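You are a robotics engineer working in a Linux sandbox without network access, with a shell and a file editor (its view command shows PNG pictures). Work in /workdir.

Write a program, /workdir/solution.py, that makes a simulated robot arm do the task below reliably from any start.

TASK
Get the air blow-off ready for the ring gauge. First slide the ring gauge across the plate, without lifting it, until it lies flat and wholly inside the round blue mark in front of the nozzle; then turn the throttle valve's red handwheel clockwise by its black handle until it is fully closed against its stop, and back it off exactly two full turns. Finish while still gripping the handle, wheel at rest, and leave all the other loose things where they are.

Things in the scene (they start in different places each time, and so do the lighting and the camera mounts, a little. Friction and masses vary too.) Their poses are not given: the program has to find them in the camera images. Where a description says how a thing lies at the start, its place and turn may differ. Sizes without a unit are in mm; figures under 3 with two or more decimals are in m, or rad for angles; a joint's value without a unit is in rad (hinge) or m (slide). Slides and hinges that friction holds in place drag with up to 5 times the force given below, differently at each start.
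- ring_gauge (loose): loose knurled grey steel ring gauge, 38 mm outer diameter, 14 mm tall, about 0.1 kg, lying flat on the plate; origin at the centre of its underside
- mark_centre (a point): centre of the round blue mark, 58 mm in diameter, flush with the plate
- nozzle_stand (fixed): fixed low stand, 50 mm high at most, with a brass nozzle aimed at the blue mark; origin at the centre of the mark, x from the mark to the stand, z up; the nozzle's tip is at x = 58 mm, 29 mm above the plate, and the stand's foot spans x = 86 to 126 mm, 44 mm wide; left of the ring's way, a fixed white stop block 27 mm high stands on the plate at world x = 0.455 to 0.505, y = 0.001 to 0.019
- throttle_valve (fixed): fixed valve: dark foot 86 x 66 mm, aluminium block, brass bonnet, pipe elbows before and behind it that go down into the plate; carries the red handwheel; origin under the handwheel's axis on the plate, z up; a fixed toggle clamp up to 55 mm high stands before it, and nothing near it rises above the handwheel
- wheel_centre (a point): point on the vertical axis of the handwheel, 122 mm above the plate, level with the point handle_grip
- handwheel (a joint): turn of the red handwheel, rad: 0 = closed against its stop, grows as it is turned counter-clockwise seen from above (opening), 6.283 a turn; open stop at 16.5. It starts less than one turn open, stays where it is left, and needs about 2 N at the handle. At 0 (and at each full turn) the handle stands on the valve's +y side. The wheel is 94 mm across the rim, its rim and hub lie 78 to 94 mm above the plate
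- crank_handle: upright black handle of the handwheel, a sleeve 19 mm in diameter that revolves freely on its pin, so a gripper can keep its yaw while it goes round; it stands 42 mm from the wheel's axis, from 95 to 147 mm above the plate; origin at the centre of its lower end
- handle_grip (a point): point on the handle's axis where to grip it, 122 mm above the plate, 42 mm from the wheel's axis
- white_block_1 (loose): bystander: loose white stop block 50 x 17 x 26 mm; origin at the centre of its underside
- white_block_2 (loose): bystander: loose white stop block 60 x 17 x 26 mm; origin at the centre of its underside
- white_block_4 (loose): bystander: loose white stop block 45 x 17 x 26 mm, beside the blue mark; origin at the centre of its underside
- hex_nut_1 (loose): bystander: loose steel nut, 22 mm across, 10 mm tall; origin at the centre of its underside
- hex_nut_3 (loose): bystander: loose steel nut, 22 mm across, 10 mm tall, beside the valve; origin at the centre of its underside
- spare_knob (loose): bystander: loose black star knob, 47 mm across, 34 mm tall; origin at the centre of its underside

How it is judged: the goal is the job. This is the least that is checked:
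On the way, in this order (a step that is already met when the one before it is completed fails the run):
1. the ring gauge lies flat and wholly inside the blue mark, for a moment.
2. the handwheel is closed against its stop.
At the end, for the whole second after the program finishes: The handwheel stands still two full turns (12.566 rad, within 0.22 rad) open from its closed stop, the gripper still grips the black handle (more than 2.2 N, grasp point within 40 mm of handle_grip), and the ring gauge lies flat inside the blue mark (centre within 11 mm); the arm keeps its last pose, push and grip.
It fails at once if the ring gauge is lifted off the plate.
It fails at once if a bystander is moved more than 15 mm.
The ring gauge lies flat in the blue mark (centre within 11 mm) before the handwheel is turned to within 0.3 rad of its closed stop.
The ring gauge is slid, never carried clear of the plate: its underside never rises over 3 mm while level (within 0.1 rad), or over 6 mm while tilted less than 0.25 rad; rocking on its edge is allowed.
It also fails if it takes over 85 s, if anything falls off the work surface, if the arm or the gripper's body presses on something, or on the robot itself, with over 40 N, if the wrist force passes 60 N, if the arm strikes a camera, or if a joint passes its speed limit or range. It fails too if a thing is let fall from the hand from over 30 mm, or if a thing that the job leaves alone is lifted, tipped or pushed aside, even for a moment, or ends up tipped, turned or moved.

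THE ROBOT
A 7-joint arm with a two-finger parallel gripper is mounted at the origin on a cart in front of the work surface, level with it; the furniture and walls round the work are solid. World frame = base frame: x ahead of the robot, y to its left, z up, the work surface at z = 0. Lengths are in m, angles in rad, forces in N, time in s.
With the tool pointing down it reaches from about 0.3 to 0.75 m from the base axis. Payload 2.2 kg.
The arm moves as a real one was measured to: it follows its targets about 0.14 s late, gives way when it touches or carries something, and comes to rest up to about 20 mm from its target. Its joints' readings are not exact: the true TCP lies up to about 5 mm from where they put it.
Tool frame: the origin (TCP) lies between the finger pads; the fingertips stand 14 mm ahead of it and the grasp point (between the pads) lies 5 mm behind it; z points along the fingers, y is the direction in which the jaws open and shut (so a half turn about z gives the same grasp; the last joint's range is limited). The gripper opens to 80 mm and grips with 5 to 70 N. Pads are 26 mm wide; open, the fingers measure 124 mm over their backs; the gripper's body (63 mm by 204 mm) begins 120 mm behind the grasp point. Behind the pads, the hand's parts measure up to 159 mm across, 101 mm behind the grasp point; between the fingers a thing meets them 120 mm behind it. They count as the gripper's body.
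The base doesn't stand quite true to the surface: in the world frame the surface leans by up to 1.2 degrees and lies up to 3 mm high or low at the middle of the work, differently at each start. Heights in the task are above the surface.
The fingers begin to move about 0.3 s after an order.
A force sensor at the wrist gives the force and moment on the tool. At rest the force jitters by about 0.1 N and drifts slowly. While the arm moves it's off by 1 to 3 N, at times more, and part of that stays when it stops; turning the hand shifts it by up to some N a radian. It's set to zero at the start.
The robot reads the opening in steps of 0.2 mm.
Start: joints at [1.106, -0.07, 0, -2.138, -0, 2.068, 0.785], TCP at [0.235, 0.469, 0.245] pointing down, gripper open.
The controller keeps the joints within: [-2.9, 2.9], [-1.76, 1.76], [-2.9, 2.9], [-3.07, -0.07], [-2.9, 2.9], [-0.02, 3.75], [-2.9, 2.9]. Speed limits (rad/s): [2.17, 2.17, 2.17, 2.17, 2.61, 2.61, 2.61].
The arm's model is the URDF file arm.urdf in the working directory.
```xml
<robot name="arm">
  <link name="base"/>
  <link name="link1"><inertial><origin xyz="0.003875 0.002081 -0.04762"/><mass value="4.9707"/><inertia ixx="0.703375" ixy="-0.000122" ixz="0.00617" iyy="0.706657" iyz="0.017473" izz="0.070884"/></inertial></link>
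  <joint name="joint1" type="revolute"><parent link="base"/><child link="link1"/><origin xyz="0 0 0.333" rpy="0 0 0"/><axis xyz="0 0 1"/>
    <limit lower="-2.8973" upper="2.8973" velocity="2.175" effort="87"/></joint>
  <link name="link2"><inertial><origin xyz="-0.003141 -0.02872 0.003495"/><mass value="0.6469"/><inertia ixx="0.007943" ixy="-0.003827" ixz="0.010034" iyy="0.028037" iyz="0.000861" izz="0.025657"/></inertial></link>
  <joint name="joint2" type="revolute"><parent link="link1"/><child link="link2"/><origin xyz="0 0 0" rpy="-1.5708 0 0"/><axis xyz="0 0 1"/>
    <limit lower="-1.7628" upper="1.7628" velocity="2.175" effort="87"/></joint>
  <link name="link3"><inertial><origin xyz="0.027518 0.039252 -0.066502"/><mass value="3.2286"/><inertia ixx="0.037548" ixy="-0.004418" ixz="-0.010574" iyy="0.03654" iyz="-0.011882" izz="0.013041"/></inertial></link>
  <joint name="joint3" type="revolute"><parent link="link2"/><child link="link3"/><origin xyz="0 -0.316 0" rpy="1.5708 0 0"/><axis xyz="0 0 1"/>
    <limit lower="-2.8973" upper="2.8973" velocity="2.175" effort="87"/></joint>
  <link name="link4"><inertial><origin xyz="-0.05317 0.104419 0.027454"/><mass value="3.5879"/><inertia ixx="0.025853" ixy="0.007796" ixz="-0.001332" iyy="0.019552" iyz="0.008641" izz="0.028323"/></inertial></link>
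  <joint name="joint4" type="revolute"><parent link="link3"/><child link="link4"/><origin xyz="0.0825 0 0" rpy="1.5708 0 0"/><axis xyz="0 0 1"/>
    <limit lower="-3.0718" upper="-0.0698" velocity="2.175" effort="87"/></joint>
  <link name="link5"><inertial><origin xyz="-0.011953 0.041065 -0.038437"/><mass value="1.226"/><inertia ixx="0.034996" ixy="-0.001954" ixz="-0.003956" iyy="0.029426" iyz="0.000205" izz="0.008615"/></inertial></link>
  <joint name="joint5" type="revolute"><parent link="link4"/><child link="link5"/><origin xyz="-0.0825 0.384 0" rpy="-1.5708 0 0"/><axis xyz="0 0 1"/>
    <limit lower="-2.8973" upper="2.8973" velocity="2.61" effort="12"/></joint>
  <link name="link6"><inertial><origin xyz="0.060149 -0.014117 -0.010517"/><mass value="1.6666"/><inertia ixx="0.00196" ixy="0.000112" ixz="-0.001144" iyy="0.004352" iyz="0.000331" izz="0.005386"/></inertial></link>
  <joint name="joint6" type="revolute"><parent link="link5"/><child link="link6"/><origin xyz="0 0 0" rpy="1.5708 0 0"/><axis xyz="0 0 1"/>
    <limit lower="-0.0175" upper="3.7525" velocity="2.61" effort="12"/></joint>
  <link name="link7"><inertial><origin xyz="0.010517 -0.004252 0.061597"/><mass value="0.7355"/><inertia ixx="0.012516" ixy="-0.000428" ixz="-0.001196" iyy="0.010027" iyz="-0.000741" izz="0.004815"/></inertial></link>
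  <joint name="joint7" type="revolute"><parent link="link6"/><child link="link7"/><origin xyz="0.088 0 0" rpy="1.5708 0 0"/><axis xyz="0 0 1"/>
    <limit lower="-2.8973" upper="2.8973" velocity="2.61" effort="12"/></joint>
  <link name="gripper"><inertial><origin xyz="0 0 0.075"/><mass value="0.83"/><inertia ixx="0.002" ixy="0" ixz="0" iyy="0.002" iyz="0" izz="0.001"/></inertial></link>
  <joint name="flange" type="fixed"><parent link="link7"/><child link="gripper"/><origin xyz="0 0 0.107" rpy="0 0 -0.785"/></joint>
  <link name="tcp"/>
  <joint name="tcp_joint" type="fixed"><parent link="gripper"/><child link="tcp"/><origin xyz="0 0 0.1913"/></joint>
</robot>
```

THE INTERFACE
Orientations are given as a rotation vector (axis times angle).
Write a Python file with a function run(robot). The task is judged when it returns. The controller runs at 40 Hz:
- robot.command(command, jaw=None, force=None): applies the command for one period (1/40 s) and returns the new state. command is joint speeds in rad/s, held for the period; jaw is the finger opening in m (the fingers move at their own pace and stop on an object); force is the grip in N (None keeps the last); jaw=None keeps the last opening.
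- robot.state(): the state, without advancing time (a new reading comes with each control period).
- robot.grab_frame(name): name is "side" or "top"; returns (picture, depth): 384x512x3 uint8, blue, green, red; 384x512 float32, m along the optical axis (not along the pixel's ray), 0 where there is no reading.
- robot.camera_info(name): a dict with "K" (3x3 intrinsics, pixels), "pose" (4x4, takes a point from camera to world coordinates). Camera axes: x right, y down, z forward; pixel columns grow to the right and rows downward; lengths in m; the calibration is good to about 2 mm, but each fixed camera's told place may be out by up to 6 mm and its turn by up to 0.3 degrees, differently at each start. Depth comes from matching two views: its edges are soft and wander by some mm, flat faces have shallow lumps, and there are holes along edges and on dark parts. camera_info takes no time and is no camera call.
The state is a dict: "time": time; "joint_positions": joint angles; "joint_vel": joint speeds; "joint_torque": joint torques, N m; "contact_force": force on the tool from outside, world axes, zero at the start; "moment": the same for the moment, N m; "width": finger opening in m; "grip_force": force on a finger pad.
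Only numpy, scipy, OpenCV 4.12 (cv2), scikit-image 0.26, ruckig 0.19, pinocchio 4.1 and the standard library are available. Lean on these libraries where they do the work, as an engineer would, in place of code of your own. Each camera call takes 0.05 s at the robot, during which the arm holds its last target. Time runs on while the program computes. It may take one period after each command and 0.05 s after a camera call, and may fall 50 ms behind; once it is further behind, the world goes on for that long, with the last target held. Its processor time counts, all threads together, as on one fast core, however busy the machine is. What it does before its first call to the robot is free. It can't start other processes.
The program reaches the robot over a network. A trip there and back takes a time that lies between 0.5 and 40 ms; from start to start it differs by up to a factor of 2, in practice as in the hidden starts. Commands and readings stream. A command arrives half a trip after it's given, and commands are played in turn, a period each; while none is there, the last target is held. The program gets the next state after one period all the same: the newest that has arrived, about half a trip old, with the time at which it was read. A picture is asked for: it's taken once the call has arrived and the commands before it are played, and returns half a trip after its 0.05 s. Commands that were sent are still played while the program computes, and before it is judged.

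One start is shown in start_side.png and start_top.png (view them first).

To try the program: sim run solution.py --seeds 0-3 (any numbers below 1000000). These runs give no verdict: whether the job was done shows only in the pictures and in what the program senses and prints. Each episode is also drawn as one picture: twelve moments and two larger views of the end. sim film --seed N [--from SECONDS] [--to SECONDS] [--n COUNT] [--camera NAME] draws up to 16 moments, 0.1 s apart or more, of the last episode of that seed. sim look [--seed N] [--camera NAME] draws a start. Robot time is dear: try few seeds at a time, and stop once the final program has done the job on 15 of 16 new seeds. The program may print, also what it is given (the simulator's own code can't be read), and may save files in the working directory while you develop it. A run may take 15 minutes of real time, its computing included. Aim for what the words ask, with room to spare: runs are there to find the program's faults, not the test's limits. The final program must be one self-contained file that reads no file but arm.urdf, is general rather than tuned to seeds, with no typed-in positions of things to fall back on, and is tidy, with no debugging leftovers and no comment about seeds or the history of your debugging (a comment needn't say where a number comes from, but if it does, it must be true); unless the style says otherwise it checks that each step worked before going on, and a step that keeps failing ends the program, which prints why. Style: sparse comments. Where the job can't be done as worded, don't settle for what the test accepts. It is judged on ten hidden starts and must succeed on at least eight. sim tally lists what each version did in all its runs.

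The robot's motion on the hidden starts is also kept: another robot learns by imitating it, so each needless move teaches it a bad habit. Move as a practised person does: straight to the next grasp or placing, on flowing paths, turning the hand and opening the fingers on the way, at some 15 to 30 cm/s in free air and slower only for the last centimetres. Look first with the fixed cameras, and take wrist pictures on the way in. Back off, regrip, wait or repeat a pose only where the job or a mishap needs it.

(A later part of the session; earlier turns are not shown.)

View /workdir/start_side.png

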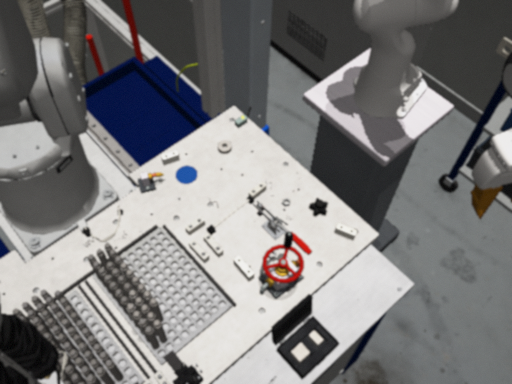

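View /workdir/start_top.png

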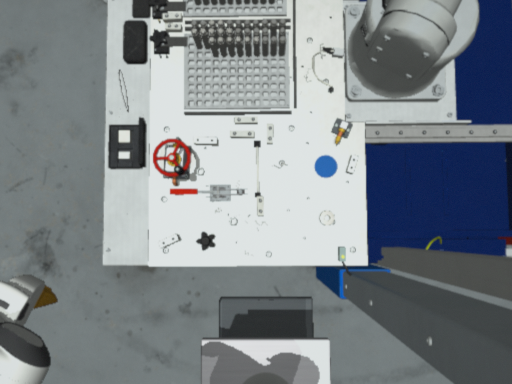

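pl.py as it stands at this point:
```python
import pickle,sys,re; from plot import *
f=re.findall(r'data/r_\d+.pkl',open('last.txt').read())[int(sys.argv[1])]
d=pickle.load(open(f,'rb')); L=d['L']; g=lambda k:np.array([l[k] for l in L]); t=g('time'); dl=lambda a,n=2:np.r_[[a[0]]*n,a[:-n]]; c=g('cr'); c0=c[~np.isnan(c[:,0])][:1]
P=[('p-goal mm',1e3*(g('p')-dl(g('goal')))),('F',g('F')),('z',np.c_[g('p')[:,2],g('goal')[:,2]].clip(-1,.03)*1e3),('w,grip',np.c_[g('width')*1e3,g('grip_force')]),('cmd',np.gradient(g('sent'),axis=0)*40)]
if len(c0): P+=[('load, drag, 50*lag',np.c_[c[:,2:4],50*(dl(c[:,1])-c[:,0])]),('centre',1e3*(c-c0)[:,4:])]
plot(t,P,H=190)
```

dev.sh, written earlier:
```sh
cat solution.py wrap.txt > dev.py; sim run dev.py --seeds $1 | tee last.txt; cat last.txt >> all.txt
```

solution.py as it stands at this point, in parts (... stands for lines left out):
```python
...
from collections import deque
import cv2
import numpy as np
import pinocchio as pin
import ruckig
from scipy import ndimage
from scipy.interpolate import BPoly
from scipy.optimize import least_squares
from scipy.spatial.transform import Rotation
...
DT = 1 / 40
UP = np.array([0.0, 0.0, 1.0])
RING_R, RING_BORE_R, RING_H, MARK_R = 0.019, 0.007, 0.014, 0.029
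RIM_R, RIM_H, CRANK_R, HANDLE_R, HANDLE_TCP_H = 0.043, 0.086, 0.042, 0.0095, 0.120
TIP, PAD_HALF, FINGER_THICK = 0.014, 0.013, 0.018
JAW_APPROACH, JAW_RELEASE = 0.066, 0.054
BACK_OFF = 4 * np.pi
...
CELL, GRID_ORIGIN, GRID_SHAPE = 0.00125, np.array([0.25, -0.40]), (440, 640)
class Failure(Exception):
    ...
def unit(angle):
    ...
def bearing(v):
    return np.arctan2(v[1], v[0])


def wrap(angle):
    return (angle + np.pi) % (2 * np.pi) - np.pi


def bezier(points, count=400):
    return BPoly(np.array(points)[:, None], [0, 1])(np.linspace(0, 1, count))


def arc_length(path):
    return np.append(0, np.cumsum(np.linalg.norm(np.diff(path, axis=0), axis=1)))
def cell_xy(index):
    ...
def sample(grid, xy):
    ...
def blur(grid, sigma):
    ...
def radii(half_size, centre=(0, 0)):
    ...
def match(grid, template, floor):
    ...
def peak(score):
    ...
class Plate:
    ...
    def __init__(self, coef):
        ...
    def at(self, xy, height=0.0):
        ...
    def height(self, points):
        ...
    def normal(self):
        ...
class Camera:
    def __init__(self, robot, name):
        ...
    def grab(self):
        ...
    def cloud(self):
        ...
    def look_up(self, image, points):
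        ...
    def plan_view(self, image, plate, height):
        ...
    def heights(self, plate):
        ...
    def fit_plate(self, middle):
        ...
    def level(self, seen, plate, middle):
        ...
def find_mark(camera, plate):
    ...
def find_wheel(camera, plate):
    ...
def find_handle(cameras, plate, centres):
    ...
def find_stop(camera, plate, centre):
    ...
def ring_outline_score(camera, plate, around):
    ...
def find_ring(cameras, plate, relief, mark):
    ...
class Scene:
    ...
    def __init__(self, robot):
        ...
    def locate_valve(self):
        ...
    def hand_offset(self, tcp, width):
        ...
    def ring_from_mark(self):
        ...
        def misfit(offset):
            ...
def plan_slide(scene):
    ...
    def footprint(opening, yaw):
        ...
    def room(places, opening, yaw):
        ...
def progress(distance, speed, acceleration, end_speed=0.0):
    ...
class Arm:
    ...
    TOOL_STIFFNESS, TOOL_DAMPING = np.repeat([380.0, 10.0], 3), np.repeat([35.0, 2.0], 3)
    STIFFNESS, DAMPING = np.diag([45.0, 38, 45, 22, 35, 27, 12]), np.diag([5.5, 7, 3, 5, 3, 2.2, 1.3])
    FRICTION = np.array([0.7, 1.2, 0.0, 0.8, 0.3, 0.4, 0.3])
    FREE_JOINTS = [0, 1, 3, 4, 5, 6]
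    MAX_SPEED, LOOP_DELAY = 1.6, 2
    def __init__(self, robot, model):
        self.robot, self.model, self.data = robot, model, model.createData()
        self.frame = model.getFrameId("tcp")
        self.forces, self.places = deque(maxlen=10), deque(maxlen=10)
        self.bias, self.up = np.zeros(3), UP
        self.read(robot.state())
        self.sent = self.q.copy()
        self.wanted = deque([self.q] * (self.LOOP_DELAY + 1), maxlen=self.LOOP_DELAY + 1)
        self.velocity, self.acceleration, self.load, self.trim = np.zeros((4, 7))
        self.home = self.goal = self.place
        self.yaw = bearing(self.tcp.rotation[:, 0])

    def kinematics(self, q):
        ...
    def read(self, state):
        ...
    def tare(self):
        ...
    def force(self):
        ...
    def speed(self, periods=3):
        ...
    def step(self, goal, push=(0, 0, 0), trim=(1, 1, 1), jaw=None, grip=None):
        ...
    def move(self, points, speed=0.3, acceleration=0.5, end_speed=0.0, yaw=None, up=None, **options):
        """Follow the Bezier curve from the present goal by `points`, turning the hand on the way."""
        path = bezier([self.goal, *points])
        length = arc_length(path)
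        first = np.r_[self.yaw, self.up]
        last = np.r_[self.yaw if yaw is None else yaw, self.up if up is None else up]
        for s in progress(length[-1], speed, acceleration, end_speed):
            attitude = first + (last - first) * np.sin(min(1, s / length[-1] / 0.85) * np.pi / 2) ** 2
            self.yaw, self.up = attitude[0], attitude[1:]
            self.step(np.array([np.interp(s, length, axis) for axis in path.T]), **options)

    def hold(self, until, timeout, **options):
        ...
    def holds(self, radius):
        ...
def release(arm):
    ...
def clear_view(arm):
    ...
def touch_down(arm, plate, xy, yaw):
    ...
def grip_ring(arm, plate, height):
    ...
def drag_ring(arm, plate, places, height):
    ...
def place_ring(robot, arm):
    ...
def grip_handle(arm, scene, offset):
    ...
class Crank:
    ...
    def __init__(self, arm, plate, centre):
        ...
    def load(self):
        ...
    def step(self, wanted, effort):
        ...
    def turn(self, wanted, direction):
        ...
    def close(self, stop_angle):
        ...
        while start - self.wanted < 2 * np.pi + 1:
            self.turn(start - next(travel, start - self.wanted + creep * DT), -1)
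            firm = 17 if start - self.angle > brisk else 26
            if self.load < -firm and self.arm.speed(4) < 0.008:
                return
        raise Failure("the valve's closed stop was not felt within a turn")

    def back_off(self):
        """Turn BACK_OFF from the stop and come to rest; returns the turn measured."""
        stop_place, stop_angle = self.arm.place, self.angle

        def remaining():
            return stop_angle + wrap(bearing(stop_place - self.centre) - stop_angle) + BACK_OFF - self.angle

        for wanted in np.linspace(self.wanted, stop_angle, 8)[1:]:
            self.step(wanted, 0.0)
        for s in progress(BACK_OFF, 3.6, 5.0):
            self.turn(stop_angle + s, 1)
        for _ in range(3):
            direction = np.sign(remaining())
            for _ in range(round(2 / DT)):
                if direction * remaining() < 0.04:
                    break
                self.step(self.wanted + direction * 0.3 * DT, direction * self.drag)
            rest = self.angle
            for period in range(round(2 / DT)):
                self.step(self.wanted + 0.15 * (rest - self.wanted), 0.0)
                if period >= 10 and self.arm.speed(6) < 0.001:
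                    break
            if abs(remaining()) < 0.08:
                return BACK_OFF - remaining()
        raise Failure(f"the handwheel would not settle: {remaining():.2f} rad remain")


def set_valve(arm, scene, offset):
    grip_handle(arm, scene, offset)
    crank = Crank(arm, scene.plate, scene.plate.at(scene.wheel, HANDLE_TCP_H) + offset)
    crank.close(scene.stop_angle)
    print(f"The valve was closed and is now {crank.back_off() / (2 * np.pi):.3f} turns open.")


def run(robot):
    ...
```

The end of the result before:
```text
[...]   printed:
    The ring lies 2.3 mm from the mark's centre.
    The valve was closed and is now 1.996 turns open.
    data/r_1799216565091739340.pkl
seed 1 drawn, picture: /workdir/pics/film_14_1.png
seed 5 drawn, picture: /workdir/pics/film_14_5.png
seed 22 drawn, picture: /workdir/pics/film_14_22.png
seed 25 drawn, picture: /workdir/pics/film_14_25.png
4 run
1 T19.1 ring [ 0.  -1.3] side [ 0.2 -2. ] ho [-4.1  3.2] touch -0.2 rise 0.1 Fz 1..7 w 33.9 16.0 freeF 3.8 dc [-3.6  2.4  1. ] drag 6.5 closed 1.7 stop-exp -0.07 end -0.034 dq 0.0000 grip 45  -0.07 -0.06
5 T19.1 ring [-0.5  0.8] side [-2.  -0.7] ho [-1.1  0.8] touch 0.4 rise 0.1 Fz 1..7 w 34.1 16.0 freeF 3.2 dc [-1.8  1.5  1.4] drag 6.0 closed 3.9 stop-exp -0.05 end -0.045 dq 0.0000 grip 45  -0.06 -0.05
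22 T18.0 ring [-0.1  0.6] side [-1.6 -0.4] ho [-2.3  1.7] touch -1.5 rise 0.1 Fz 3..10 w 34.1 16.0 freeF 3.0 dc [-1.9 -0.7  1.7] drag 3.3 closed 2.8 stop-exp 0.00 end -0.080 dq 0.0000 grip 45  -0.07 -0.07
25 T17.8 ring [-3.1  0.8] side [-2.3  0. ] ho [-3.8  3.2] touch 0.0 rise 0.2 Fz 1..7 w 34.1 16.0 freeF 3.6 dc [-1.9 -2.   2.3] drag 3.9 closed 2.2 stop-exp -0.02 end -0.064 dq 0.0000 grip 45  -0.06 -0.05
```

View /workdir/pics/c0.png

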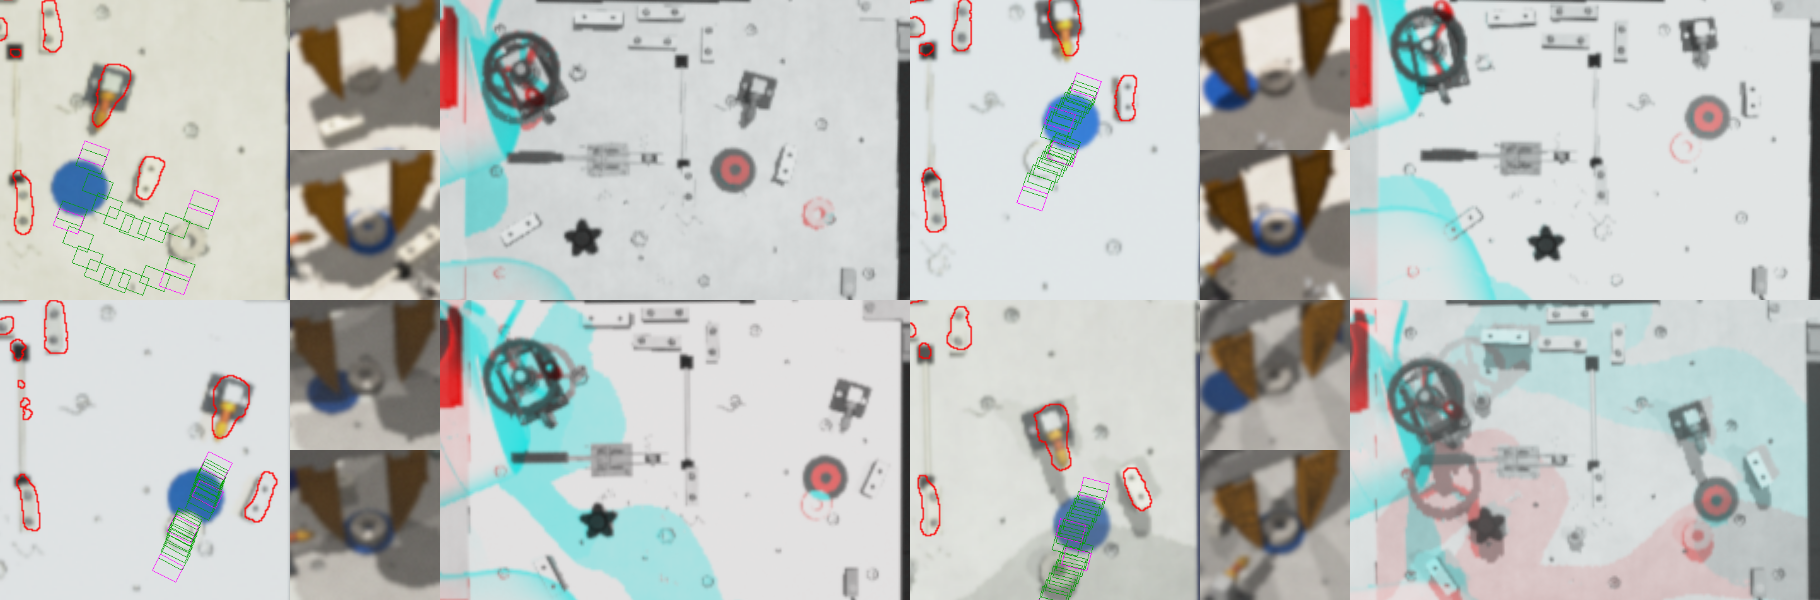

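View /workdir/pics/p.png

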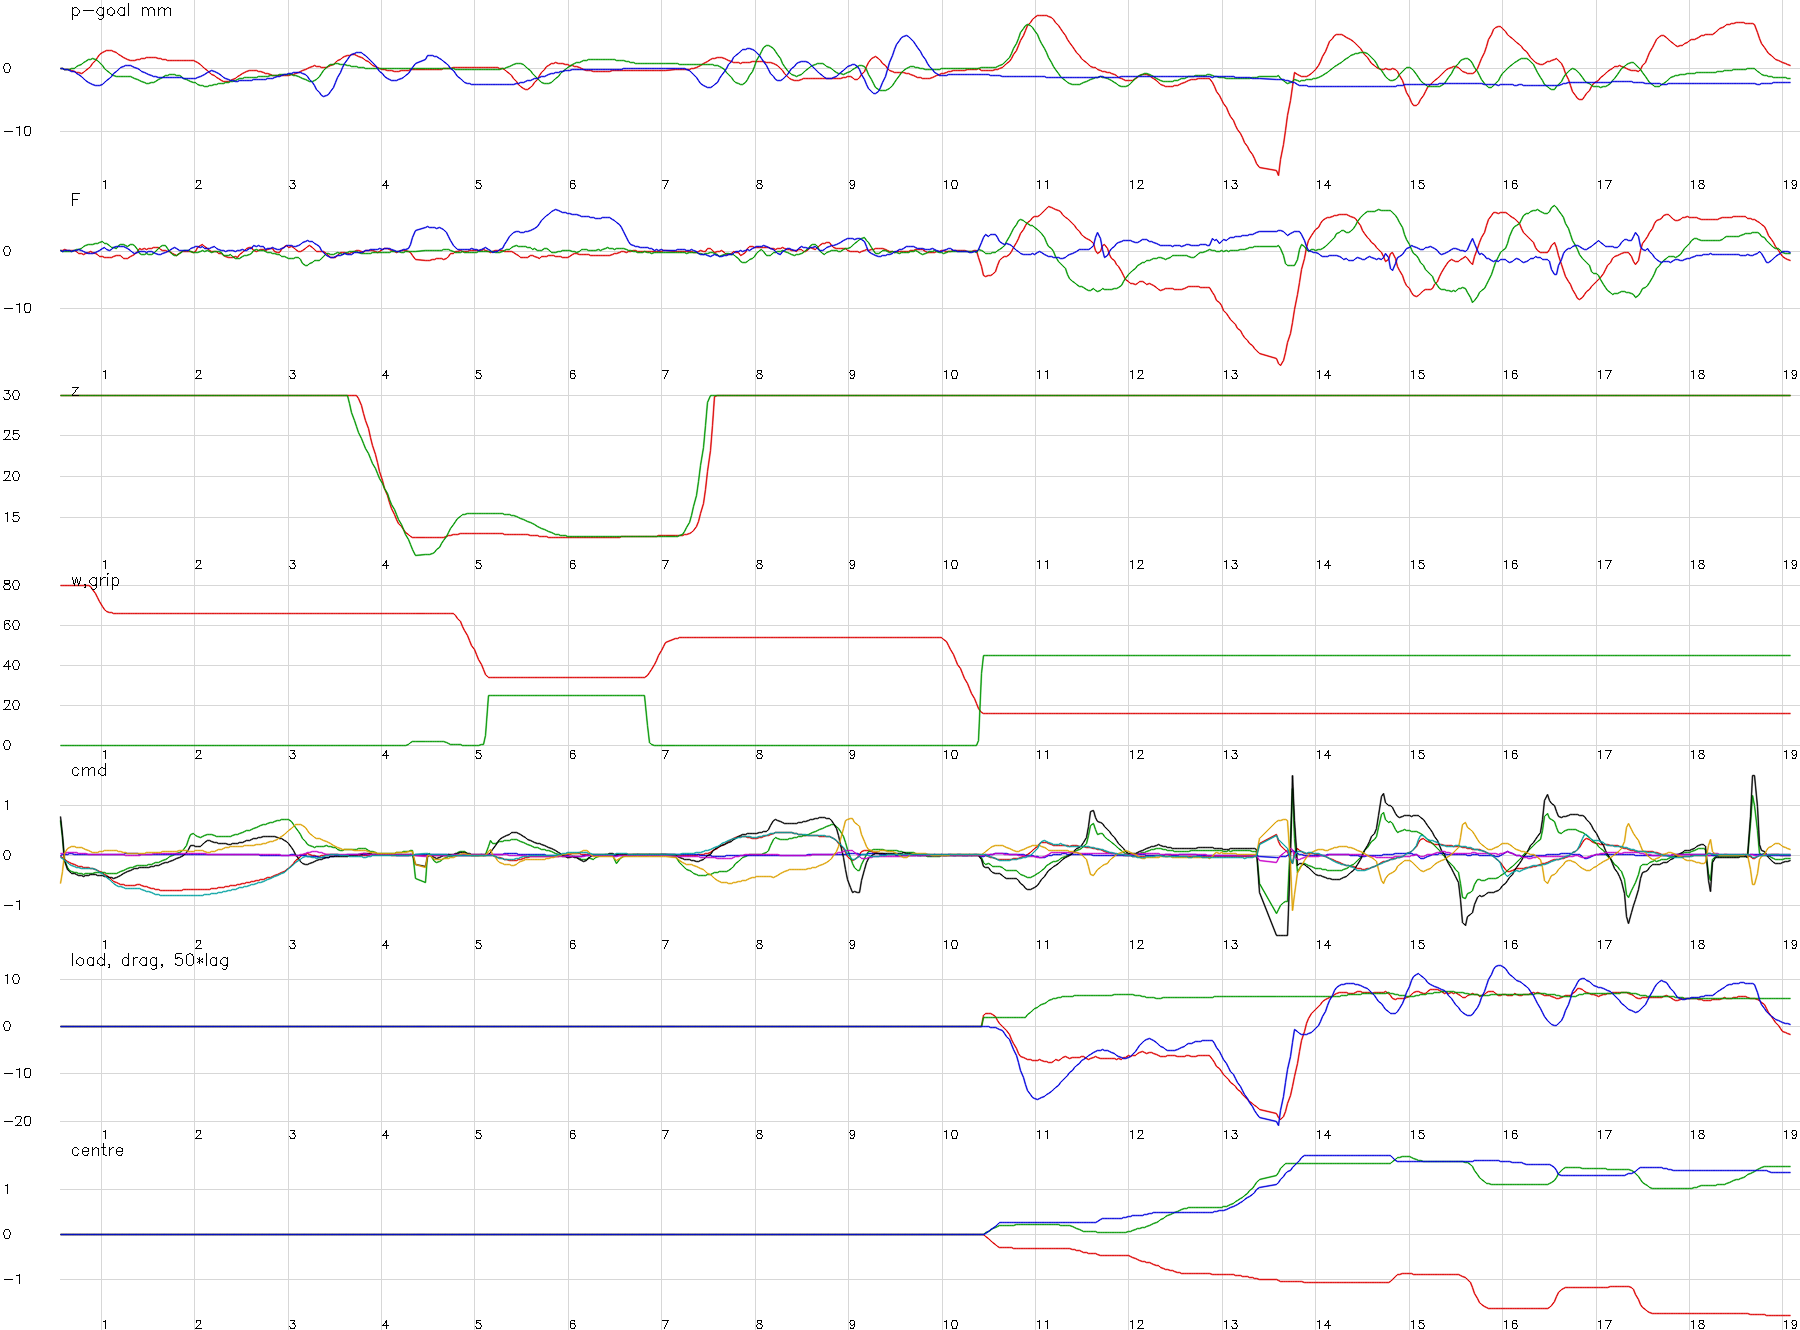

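```bash
cd /workdir; python3 - <<'E'
s=open('solution.py').read()
def rep(a,b):
    global s
    assert s.count(a)==1,a
    s=s.replace(a,b)
def between(a,b,new):
    global s
    i=s.index(a); s=s[:i]+new+s[s.index(b,i):]
rep("self.bias, self.up = np.zeros(3), UP","self.bias = np.zeros(3)")
rep("self.yaw = bearing(self.tcp.rotation[:, 0])","self.yaw, self.up = bearing(self.tcp.rotation[:, 0]), -self.tcp.rotation[:, 2]")
rep("def bezier(","def ease(share):\n    return np.sin(min(share, 1) * np.pi / 2) ** 2\n\n\ndef bezier(")
rep("np.sin(min(1, s / length[-1] / 0.85) * np.pi / 2) ** 2","ease(s / length[-1] / 0.85)")
between("    def back_off","def set_valve",'''    def relax(self):
        """Take the push off the handle; returns whether the wheel came to rest."""
        start, rest = self.wanted, self.angle
        for time in np.arange(DT, 2, DT):
            self.step(start + (rest - start) * ease(time / 0.4), 0.0)
            if time > 0.45 and self.arm.speed(5) < 0.002:
                return True
        return False

    def back_off(self):
        """Turn BACK_OFF from the stop and come to rest; returns the turn measured."""
        stop_place, stop_angle, wind_up = self.arm.place, self.angle, self.wanted - self.angle
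        creep, play = 0.5, 0.02  # the hand travels `play` further than the wheel as the load reverses

        def remaining():
            closed = stop_angle + wrap(bearing(stop_place - self.centre) - stop_angle)
            return closed + BACK_OFF + play - self.angle

        for period, s in enumerate(progress(BACK_OFF - 0.1, 3.6, 5.0, creep)):
            self.turn(stop_angle + s + wind_up * (1 - ease(period * DT / 0.5)), 1)
        for _ in range(3):
            direction = np.sign(remaining())
            for _ in range(round(1.5 / DT)):
                if direction * remaining() < 0.015:
                    break
                self.step(self.wanted + direction * creep * DT, direction * self.drag)
            if self.relax() and abs(remaining()) < 0.08:
                return BACK_OFF - remaining()
        raise Failure(f"the handwheel would not settle: {remaining():.2f} rad remain")


''')
open('solution.py','w').write(s)
E
sh dev.sh 6,9,23,31; python3 chk.py; python3 pl.py 0
cat solution.py wrap_plain.txt > fault.py; cat >> fault.py <<'E'
N=[0]
def _f(s,r):
    N[0]+=1
    if N[0]==1: s.ring=s.ring+.05*unit(1.0)
    else: s.handle_angle+=3.14
_hook(Scene,'__init__',_f)
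_d=drag_ring
def drag_ring(arm,plate,places,h):
    if len(places)==2: places=[places[0],places[1]+[-.009,.004]]
    _d(arm,plate,places,h)
E
sim run fault.py --seeds 0 | tee f.txt; cp pics/c0.png pics/keep.png; python3 chk.py f.txt
```

View /workdir/pics/keep.png

View /workdir/pics/p.png

```text
seed 6: ran (23.0 s, 0.36 s of it while the program computed)
  peaks (forces smoothed over 0.04 s; joint_speed as a share of its limit): {'wrist_N': 19.69, 'joint_speed': 0.33}
  printed:
    The ring lies 1.2 mm from the mark's centre.
    The valve was closed and is now 2.003 turns open.
    data/r_1799216808908141797.pkl
seed 9: ran (20.28 s, 0.34 s of it while the program computed)
  peaks (forces smoothed over 0.04 s; joint_speed as a share of its limit): {'wrist_N': 19.93, 'joint_speed': 0.34}
  printed:
    The ring lies 2.3 mm from the mark's centre.
    The valve was closed and is now 2.003 turns open.
    data/r_1799216804965641098.pkl
seed 23: ran (19.79 s, 0.34 s of it while the program computed)
  peaks (forces smoothed over 0.04 s; joint_speed as a share of its limit): {'wrist_N': 18.99, 'joint_speed': 0.32}
  printed:
    The ring lies 2.7 mm from the mark's centre.
    The valve was closed and is now 2.002 turns open.
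    data/r_1799216802793616468.pkl
seed 31: ran (21.63 s, 0.34 s of it while the program computed)
  peaks (forces smoothed over 0.04 s; joint_speed as a share of its limit): {'wrist_N': 19.95, 'joint_speed': 0.37}
  printed:
    The ring lies 1.9 mm from the mark's centre.
    The valve was closed and is now 2.001 turns open.
    data/r_1799216803657381944.pkl
seed 6 drawn, picture: /workdir/pics/film_18_6.png
seed 9 drawn, picture: /workdir/pics/film_18_9.png
seed 23 drawn, picture: /workdir/pics/film_18_23.png
seed 31 drawn, picture: /workdir/pics/film_18_31.png
4 run
6 T20.5 ring [0.8 0.6] side [-0.2 -1.2] ho [-0.4  0.3] touch 0.0 rise 0.5 Fz -0..8 w 33.9 16.0 freeF 3.8 dc [-0.2  0.5  1.9] drag 2.4 closed 4.4 stop-exp -0.04 end 0.036 dq 0.0000 grip 45  0.01 0.01
9 T17.8 ring [ 0.7 -0.8] side [-0.5 -2.3] ho [-0.1  0.1] touch 2.7 rise 0.0 Fz 2..7 w 33.9 16.0 freeF 3.5 dc [-1.  -1.2  1.1] drag 5.5 closed 1.9 stop-exp -0.03 end 0.031 dq 0.0000 grip 45  0.01 0.01
23 T17.4 ring [-1.9  1.2] side [-2.6  0.6] ho [ 2.3 -1.4] touch 4.8 rise 0.0 Fz 2..7 w 33.9 16.0 freeF 3.6 dc [-0.4 -0.8  1.8] drag 4.7 closed 2.0 stop-exp -0.05 end 0.030 dq 0.0000 grip 45  0.02 -0.01
31 T19.1 ring [-1.   0.1] side [-1.7 -0.7] ho [-0.2  0.1] touch 1.2 rise 0.2 Fz 1..6 w 34.1 16.0 freeF 2.7 dc [-2.1  2.1  0.7] drag 7.3 closed 3.7 stop-exp -0.01 end 0.005 dq 0.0000 grip 45  0.00 0.00
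seed 0: ran (42.18 s, 0.6 s of it while the program computed)
  peaks (forces smoothed over 0.04 s; joint_speed as a share of its limit): {'wrist_N': 18.63, 'joint_speed': 0.38}
  printed:
    The fingers missed the ring; looking again.
    The ring lies 1.3 mm from the mark's centre.
    The fingers missed the handle; looking again.
    The valve was closed and is now 2.003 turns open.
    data/r_1799216885483915459.pkl
seed 0 drawn, picture: /workdir/pics/film_19_0.png
1 run
0 T39.7 ring [1.5 0.4] side [-9.8  0.5  0.4 -1.2] ho [-1.7  1.2] touch 2.4 rise 1.0 Fz -1..7 w 33.9 16.0 freeF 10.1 dc [-2.3 -1.6  1.3] drag 6.1 closed 3.0 stop-exp -0.02 end 0.011 dq 0.0000 grip 45
```

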